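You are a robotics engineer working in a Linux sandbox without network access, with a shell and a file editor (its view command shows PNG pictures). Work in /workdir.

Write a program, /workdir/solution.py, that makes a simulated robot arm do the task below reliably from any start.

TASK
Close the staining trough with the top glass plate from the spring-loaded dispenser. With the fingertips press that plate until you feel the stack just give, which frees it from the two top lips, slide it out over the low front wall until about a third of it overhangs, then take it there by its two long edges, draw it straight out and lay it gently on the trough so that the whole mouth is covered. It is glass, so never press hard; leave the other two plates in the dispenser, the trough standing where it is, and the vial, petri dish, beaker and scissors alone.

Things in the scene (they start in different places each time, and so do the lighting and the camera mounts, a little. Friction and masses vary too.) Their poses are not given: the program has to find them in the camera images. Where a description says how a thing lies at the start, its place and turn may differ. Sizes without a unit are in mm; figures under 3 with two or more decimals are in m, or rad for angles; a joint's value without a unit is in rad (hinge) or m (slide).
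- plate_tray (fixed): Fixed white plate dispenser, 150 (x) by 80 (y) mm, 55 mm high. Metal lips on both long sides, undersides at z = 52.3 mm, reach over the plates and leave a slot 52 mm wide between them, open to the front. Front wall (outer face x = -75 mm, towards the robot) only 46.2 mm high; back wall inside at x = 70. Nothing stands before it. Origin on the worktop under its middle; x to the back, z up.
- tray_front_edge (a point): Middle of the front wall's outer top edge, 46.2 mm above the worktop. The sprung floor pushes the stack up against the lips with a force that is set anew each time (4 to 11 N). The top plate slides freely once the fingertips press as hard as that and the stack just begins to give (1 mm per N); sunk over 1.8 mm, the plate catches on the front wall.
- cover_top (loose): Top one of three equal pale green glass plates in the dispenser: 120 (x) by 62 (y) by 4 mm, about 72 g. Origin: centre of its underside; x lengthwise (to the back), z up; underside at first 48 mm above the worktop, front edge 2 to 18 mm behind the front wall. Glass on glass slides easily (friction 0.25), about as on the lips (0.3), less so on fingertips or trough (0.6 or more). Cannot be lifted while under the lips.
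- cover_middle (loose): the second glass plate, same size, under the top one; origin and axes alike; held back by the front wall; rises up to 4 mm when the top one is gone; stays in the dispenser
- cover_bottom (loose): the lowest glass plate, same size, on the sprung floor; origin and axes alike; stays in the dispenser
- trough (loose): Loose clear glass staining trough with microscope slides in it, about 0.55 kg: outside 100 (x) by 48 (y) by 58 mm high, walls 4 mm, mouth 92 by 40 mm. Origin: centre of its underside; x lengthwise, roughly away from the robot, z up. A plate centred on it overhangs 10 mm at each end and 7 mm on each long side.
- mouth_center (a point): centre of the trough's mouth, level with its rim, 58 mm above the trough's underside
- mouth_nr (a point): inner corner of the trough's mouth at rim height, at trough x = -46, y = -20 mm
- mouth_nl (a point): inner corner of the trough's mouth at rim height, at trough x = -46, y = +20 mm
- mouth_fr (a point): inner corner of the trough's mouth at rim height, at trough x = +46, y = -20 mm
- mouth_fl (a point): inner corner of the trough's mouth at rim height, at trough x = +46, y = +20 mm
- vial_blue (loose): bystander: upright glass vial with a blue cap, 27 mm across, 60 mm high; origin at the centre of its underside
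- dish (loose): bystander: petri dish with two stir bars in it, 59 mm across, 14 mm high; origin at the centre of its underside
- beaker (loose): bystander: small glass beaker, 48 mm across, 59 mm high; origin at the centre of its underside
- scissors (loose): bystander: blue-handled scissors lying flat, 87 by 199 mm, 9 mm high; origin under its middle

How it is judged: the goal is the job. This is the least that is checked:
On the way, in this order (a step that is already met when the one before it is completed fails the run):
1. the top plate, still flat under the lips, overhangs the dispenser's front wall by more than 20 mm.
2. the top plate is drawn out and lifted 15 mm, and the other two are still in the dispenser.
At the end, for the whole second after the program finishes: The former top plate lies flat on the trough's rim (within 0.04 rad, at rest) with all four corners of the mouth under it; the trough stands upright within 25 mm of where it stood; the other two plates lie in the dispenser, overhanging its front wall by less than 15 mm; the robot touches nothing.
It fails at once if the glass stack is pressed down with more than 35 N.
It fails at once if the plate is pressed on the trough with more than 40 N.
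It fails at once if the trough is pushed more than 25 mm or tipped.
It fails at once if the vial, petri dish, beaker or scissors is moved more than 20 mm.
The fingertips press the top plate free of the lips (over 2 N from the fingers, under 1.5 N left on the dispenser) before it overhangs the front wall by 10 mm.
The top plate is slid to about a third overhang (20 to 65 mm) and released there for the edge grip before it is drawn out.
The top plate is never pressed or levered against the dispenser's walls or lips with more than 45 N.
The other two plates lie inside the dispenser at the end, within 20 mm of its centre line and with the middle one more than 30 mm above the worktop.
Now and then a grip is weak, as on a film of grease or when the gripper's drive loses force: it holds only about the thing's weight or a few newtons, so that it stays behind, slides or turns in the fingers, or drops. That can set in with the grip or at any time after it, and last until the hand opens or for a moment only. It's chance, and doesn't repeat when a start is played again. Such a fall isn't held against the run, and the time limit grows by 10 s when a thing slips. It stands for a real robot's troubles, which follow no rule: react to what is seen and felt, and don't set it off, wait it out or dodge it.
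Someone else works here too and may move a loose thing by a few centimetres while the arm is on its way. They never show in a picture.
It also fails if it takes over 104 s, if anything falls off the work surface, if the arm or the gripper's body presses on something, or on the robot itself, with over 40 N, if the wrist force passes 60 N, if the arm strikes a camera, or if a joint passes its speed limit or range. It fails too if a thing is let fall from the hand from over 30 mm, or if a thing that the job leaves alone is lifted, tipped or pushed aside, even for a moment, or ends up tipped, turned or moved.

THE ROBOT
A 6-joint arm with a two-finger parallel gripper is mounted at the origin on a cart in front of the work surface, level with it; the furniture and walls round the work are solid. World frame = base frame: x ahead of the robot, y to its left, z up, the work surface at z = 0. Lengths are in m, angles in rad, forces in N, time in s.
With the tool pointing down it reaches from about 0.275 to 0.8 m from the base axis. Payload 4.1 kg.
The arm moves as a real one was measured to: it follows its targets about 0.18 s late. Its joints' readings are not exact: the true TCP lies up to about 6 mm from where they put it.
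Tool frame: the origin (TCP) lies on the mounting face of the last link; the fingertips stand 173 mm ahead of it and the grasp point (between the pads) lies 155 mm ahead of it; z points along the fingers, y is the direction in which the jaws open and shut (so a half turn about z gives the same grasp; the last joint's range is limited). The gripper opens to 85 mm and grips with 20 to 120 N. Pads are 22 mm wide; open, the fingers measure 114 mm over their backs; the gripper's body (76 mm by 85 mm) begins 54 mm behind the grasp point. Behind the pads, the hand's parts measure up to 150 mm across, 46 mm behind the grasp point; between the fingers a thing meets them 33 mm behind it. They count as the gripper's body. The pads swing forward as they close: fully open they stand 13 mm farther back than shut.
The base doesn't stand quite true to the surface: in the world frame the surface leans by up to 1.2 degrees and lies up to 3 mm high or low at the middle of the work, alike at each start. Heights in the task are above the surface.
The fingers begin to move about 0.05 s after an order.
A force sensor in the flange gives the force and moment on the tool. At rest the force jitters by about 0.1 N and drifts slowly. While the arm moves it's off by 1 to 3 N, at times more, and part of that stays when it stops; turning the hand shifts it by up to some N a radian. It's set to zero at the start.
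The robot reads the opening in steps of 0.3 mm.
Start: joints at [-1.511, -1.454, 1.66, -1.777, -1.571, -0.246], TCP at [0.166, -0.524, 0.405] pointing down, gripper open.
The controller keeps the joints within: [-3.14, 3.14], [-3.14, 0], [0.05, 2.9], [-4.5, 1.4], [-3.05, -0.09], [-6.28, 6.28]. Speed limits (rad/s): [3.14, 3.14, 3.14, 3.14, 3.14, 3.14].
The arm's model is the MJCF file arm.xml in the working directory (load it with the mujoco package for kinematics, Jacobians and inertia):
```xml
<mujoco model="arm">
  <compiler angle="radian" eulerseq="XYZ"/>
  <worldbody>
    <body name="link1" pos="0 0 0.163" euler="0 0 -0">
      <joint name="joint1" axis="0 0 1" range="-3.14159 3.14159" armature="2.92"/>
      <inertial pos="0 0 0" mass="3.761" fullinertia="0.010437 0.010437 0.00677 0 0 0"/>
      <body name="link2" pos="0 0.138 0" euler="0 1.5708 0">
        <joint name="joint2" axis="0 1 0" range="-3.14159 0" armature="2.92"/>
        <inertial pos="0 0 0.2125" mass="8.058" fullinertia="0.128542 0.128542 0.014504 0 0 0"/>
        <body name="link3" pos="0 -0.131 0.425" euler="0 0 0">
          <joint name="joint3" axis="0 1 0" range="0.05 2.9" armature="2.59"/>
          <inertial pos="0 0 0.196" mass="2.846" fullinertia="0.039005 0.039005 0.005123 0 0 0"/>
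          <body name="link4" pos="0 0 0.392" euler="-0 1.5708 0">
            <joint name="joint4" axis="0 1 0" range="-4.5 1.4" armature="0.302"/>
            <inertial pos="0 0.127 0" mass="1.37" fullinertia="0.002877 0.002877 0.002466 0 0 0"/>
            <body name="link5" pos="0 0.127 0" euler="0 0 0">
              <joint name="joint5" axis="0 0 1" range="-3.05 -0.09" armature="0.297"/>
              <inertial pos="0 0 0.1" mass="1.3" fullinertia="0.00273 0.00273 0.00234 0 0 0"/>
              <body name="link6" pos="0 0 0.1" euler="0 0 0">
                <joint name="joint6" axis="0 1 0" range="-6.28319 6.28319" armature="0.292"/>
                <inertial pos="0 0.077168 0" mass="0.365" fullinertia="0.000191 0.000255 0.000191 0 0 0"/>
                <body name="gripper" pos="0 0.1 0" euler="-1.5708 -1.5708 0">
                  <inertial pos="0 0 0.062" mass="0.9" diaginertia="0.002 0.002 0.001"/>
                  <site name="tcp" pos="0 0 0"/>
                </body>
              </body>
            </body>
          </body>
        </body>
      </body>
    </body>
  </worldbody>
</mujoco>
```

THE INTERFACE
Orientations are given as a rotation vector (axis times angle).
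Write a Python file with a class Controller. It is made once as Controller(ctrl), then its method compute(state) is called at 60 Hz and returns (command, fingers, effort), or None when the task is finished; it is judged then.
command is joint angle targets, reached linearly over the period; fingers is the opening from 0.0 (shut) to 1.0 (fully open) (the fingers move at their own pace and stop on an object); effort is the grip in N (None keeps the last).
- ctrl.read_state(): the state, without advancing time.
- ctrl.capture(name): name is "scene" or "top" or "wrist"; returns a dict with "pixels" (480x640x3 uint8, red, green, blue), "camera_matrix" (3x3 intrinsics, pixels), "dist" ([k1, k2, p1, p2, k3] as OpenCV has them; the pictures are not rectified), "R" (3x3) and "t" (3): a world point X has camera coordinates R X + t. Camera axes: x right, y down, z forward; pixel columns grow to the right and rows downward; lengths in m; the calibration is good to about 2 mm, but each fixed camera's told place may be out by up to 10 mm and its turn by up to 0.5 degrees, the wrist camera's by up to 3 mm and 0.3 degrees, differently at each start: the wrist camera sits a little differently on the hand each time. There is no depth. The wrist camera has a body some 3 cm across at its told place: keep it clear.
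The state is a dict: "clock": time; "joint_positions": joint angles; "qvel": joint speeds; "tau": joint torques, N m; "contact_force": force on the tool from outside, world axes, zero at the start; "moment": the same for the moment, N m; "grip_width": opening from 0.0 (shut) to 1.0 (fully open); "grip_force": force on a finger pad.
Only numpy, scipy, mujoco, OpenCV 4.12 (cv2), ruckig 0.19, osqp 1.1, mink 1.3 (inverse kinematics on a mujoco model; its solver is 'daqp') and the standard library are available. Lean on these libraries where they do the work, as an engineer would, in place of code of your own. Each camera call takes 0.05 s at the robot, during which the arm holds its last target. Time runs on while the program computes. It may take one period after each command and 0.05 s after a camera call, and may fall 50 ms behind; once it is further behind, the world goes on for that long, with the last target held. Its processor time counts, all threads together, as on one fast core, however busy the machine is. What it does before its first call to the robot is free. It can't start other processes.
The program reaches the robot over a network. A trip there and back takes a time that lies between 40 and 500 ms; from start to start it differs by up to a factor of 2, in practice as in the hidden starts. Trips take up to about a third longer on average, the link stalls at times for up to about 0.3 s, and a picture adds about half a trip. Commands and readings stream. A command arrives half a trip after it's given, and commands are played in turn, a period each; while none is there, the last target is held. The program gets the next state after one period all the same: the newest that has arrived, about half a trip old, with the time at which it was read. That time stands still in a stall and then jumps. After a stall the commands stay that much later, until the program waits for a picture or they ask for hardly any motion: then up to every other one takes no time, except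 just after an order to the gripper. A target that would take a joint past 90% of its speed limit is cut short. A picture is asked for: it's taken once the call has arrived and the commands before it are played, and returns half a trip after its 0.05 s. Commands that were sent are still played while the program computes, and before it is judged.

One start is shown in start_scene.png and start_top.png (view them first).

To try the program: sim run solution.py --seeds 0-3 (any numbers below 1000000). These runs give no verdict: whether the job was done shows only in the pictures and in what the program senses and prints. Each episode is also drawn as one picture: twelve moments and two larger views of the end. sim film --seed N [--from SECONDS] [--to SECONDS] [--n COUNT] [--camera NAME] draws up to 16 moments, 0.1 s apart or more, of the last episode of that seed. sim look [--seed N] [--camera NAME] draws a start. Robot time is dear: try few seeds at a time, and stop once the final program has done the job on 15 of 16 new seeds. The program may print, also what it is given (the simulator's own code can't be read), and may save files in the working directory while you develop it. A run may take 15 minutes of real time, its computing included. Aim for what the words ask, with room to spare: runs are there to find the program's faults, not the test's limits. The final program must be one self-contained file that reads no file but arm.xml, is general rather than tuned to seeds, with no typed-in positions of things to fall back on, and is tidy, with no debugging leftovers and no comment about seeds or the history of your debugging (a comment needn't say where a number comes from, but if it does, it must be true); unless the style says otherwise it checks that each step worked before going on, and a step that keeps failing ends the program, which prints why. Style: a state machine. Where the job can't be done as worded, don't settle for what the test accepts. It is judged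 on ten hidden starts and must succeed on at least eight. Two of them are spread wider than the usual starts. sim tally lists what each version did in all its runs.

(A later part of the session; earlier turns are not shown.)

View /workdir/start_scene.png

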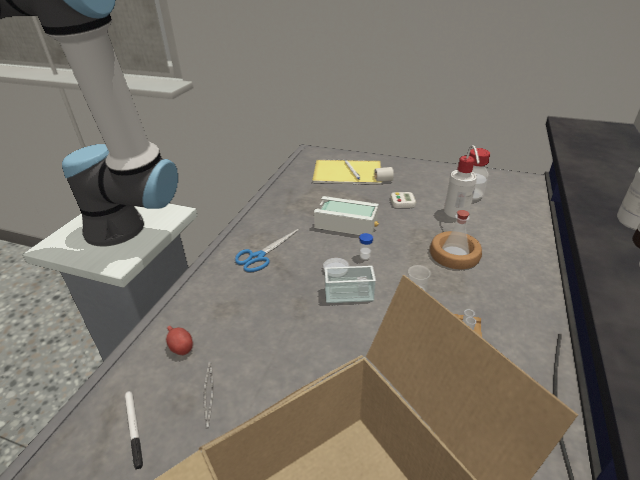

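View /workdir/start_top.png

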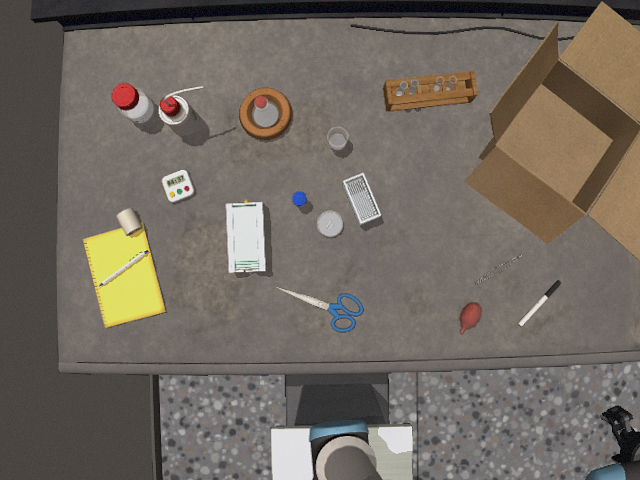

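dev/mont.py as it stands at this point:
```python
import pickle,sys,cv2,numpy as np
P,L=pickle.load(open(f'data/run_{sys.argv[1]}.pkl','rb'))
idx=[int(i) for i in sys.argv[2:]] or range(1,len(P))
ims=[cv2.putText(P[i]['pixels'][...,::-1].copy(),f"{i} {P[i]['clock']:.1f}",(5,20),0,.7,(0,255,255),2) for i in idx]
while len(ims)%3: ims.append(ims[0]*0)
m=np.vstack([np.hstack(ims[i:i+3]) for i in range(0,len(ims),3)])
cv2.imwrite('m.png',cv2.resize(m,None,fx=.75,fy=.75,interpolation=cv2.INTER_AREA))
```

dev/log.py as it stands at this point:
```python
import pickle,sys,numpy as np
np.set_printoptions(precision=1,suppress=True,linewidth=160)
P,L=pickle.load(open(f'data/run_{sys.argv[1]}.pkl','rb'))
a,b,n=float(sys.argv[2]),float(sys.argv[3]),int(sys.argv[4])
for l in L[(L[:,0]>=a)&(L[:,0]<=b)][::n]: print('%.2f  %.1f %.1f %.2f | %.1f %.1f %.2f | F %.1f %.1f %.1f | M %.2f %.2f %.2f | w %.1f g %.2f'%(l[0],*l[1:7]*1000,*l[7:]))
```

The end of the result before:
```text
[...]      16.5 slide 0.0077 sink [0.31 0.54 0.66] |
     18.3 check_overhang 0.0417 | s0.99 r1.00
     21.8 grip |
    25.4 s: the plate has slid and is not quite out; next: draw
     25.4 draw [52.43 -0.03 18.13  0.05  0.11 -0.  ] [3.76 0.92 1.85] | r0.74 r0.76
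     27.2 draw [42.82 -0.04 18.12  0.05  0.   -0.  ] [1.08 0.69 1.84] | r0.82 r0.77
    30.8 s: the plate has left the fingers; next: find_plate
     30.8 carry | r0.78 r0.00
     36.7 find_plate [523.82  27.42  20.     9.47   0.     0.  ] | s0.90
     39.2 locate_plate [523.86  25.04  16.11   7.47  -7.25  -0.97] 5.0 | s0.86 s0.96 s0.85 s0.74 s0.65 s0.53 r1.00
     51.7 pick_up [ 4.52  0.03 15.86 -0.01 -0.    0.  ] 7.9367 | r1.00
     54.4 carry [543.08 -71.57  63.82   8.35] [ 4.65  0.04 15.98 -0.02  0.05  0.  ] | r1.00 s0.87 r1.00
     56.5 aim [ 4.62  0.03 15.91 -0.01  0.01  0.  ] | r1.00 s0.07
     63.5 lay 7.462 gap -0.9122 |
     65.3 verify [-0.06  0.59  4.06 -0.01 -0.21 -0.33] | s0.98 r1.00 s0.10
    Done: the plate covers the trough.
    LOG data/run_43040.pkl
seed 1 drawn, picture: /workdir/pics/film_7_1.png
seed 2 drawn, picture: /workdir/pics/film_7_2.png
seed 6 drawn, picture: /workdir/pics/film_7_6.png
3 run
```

```bash
cd /workdir; python dev/mont.py 43040 3 4 5 6 7 8 9 10 11; python dev/log.py 43040 21 31 8
```

View /workdir/m.png

```bash
cd /workdir; sim film --seed 6 --from 26 --to 31 --n 16
```

```text
21.01  485.1 259.7 32.87 | 485.1 259.7 32.88 | F -0.1 -0.3 -0.3 | M -0.04 0.17 -0.12 | w 85.0 g 0.00
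21.14  485.1 259.7 32.87 | 485.1 259.7 32.88 | F 0.2 0.4 -0.1 | M -0.04 0.18 -0.11 | w 85.0 g 0.00
21.28  485.1 259.7 32.87 | 485.1 259.7 32.88 | F 0.0 0.0 0.2 | M -0.04 0.17 -0.11 | w 85.0 g 0.00
21.42  485.1 259.7 32.87 | 485.1 259.7 32.88 | F 0.0 0.1 -0.3 | M -0.04 0.17 -0.11 | w 78.3 g 0.00
21.53  485.1 259.7 32.87 | 485.1 259.7 32.88 | F 0.0 -0.1 0.0 | M -0.04 0.17 -0.12 | w 62.3 g 0.00
21.65  485.1 259.7 32.87 | 485.1 259.7 32.94 | F -1.0 -0.4 1.3 | M -0.10 0.40 -0.14 | w 60.6 g 28.98
21.78  485.1 259.7 32.87 | 485.1 259.7 32.94 | F -0.8 -0.1 1.6 | M -0.11 0.39 -0.13 | w 60.6 g 28.98
21.93  483.7 259.8 32.86 | 485.1 259.7 32.94 | F -0.8 -0.1 1.8 | M -0.10 0.38 -0.13 | w 60.6 g 28.98
22.06  479.4 260.2 32.83 | 485.1 259.7 32.94 | F -0.7 -0.4 1.4 | M -0.10 0.38 -0.13 | w 60.6 g 28.98
22.22  474.1 260.6 32.79 | 485.1 259.7 32.94 | F -0.7 -0.1 1.3 | M -0.10 0.38 -0.14 | w 60.6 g 28.98
22.30  468.7 261.0 32.75 | 485.1 259.7 32.94 | F -0.7 -0.2 1.5 | M -0.11 0.39 -0.14 | w 60.6 g 28.98
22.49  463.4 261.4 32.71 | 484.5 259.8 33.08 | F 3.2 0.4 -0.1 | M -0.05 -0.60 -0.11 | w 60.6 g 28.87
22.58  458.1 261.8 32.67 | 482.6 259.9 33.01 | F 3.1 0.2 -0.5 | M -0.06 -0.60 -0.11 | w 60.6 g 28.87
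22.74  452.7 262.3 32.62 | 477.5 260.3 33.00 | F 3.6 0.6 -0.7 | M -0.06 -0.61 -0.11 | w 60.6 g 28.85
22.88  447.4 262.7 32.58 | 472.7 260.7 32.96 | F 3.2 0.7 -0.5 | M -0.07 -0.61 -0.11 | w 60.6 g 28.84
23.01  442.1 263.1 32.54 | 468.2 261.0 32.91 | F 3.3 0.8 -0.7 | M -0.07 -0.61 -0.10 | w 60.6 g 28.83
23.12  436.7 263.5 32.50 | 463.7 261.4 32.88 | F 3.3 0.3 -1.4 | M -0.06 -0.63 -0.11 | w 60.6 g 28.83
23.28  431.4 263.9 32.46 | 457.4 261.9 32.83 | F 3.6 0.1 -1.0 | M -0.07 -0.62 -0.10 | w 60.6 g 28.82
23.42  426.1 264.4 32.42 | 452.0 262.3 32.78 | F 3.0 0.1 -1.2 | M -0.07 -0.60 -0.11 | w 60.6 g 28.82
23.53  420.7 264.8 32.38 | 447.4 262.7 32.74 | F 3.0 0.1 -0.8 | M -0.05 -0.60 -0.11 | w 60.6 g 28.82
23.65  415.4 265.2 32.34 | 442.7 263.1 32.70 | F 3.6 0.0 -0.7 | M -0.07 -0.60 -0.09 | w 60.6 g 28.82
23.76  410.1 265.6 32.30 | 438.4 263.4 32.67 | F 3.2 -0.1 -1.1 | M -0.07 -0.59 -0.10 | w 60.6 g 28.82
23.94  404.7 266.0 32.26 | 431.0 264.0 32.61 | F 3.5 0.4 -1.2 | M -0.07 -0.59 -0.10 | w 60.6 g 28.82
24.08  399.4 266.5 32.21 | 425.1 264.4 32.44 | F 1.2 0.4 -0.5 | M -0.03 0.01 -0.11 | w 60.6 g 28.84
24.21  395.9 266.7 32.19 | 420.1 264.8 32.40 | F 0.3 0.0 -0.8 | M -0.02 0.07 -0.12 | w 60.6 g 28.83
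24.35  395.1 266.8 32.18 | 414.3 265.3 32.29 | F 0.7 0.3 -1.3 | M -0.03 0.18 -0.10 | w 60.6 g 28.77
24.48  395.1 266.8 32.18 | 409.3 265.7 32.23 | F -0.0 -0.1 -1.7 | M -0.03 0.18 -0.11 | w 60.6 g 28.77
24.59  395.1 266.8 32.18 | 404.6 266.0 32.20 | F 0.9 -0.0 -1.4 | M -0.02 0.17 -0.10 | w 60.6 g 28.77
25.62  394.8 266.8 32.18 | 395.0 266.8 32.11 | F 0.6 0.1 -0.9 | M -0.03 0.18 -0.10 | w 60.6 g 28.77
25.75  392.3 267.0 32.16 | 395.0 266.8 32.12 | F 0.4 0.4 -1.1 | M -0.02 0.19 -0.11 | w 60.6 g 28.77
25.89  387.4 267.4 32.12 | 395.0 266.8 32.11 | F 0.4 0.5 -1.1 | M -0.03 0.19 -0.11 | w 60.6 g 28.77
26.01  382.2 267.8 32.08 | 395.0 266.8 32.12 | F 0.4 0.7 -1.2 | M -0.02 0.19 -0.11 | w 60.6 g 28.77
26.09  379.3 268.0 32.06 | 395.0 266.8 32.12 | F 0.5 0.2 -1.1 | M -0.03 0.18 -0.11 | w 60.6 g 28.77
26.29  378.9 268.1 32.06 | 393.4 266.9 32.10 | F 0.8 0.2 -1.2 | M -0.02 0.17 -0.11 | w 60.6 g 28.77
26.38  378.9 268.1 32.06 | 392.0 267.0 32.08 | F 0.2 0.4 -1.8 | M -0.03 0.18 -0.09 | w 60.6 g 28.77
26.56  378.9 268.1 32.06 | 387.4 267.4 32.06 | F 0.4 0.1 -1.3 | M -0.02 0.18 -0.11 | w 60.6 g 28.77
27.44  378.9 268.1 32.54 | 378.8 268.1 32.00 | F 0.2 -0.1 -1.2 | M -0.03 0.19 -0.11 | w 60.6 g 28.77
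27.60  378.9 268.1 40.38 | 378.8 268.1 32.00 | F 0.3 0.3 -1.3 | M -0.02 0.19 -0.12 | w 60.6 g 28.77
27.71  378.9 268.1 61.24 | 378.8 268.1 32.00 | F 0.3 0.0 -1.3 | M -0.03 0.19 -0.11 | w 60.6 g 28.77
27.86  378.9 268.1 87.72 | 378.8 268.1 31.99 | F 0.2 0.3 -1.6 | M -0.03 0.19 -0.11 | w 60.6 g 28.77
27.94  378.9 268.1 114.19 | 378.8 268.1 32.02 | F 0.5 0.2 -1.2 | M -0.03 0.19 -0.11 | w 60.6 g 28.77
28.12  378.9 268.1 134.88 | 378.7 268.0 35.33 | F -0.2 0.6 -2.2 | M -0.02 0.19 -0.10 | w 60.6 g 28.77
28.24  378.9 268.1 142.54 | 378.8 268.0 46.65 | F -0.4 0.5 -2.7 | M -0.01 0.19 -0.13 | w 60.6 g 28.77
28.39  379.0 268.0 142.99 | 379.2 268.2 70.69 | F 0.4 -0.3 -0.8 | M -0.01 0.18 -0.12 | w 60.6 g 28.78
28.52  381.4 263.0 142.99 | 379.2 268.2 92.11 | F -0.7 0.2 -1.2 | M -0.02 0.20 -0.12 | w 60.6 g 28.78
28.67  390.4 244.8 142.99 | 379.3 268.2 116.58 | F 0.3 -0.1 -1.4 | M -0.00 0.18 -0.12 | w 60.6 g 28.77
28.79  406.2 212.8 142.99 | 379.3 268.2 132.68 | F 0.0 0.6 -1.4 | M -0.02 0.19 -0.11 | w 60.6 g 28.78
28.89  425.7 173.3 142.99 | 379.2 268.2 139.10 | F -0.1 0.4 -1.2 | M -0.01 0.20 -0.12 | w 60.6 g 28.78
29.03  445.5 133.3 142.99 | 379.6 266.7 142.08 | F -0.2 0.7 -1.8 | M 0.07 0.23 -0.11 | w 60.6 g 28.78
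29.18  465.2 93.4 142.99 | 384.8 256.2 142.76 | F -0.4 1.1 -2.0 | M 0.12 0.27 -0.12 | w 60.6 g 28.78
29.33  482.7 57.9 142.99 | 397.9 230.5 142.91 | F -0.5 1.4 -2.8 | M 0.10 0.26 -0.14 | w 60.6 g 28.78
29.46  493.9 35.2 142.99 | 414.0 198.8 142.94 | F 0.2 0.9 -0.8 | M 0.03 0.22 -0.14 | w 60.6 g 28.78
29.59  498.2 26.5 142.99 | 433.2 160.7 142.91 | F 0.3 -0.3 -1.2 | M -0.01 0.19 -0.13 | w 60.6 g 28.78
29.71  498.5 25.9 142.99 | 450.3 126.2 142.97 | F -1.0 0.3 -2.2 | M -0.04 0.20 -0.14 | w 60.6 g 28.78
29.86  498.5 25.9 142.99 | 471.4 83.2 143.00 | F -0.7 -0.7 -1.5 | M -0.13 0.16 -0.15 | w 60.6 g 28.78
29.98  498.5 25.9 142.99 | 485.2 54.5 142.96 | F 0.7 -1.3 -0.9 | M -0.18 0.14 -0.17 | w 60.6 g 28.78
30.84  498.5 25.9 143.47 | 498.5 25.9 142.91 | F -0.4 -0.0 -1.7 | M -0.05 0.21 -0.16 | w 60.6 g 28.78
```

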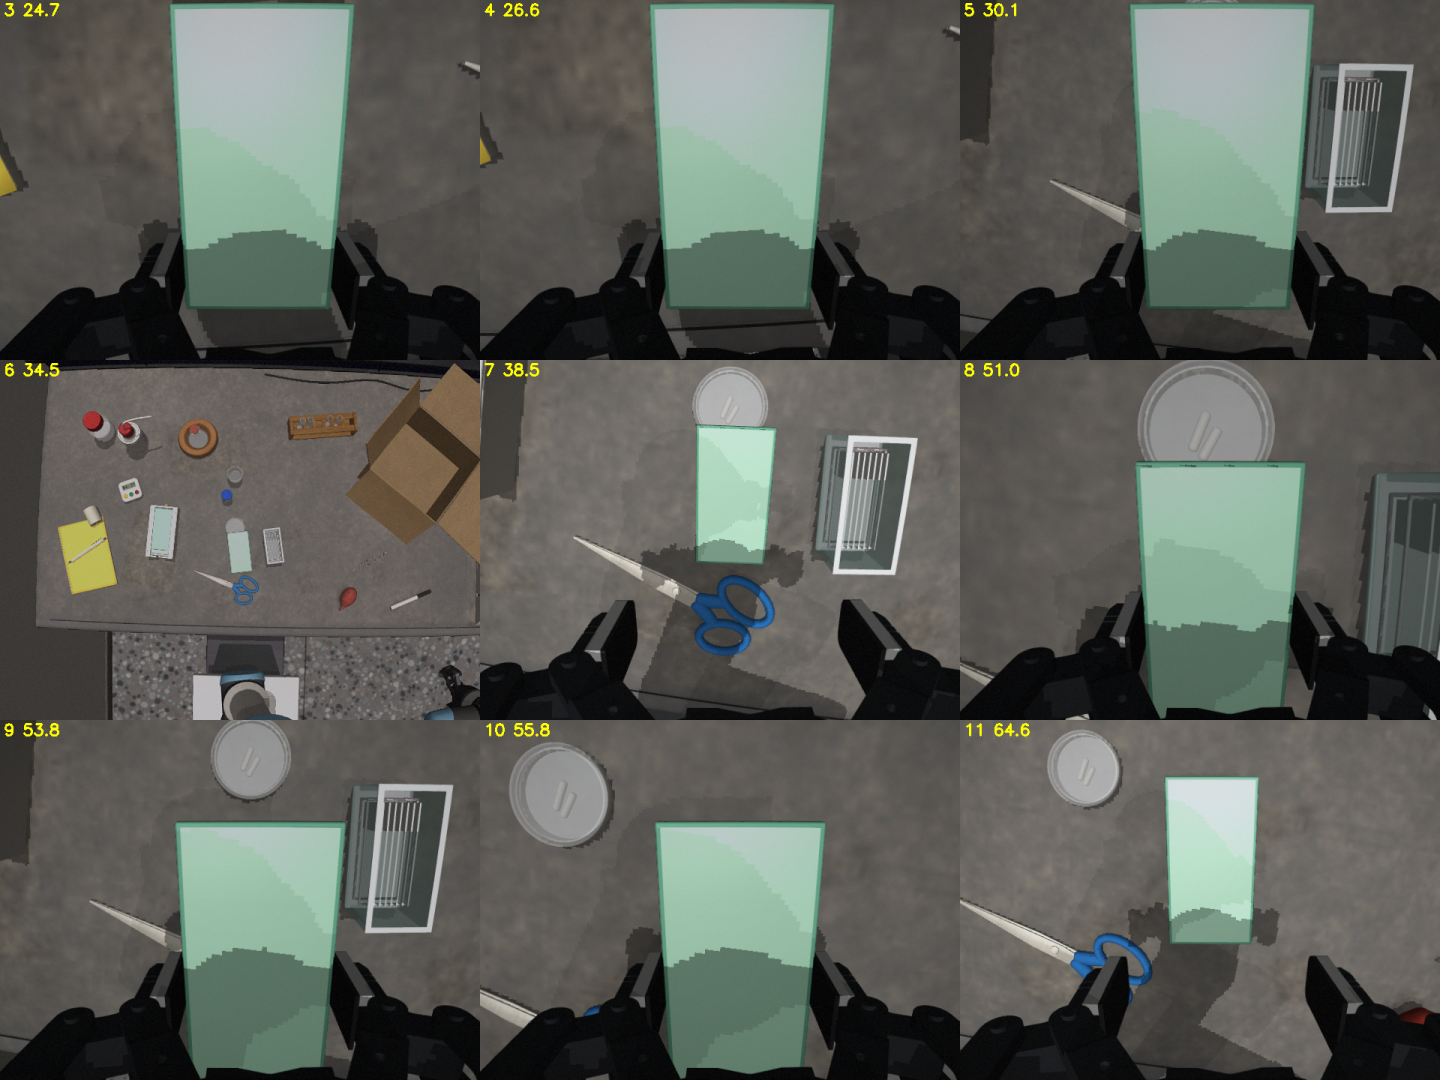

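```text
picture: /workdir/pics/part_0_6.png
```

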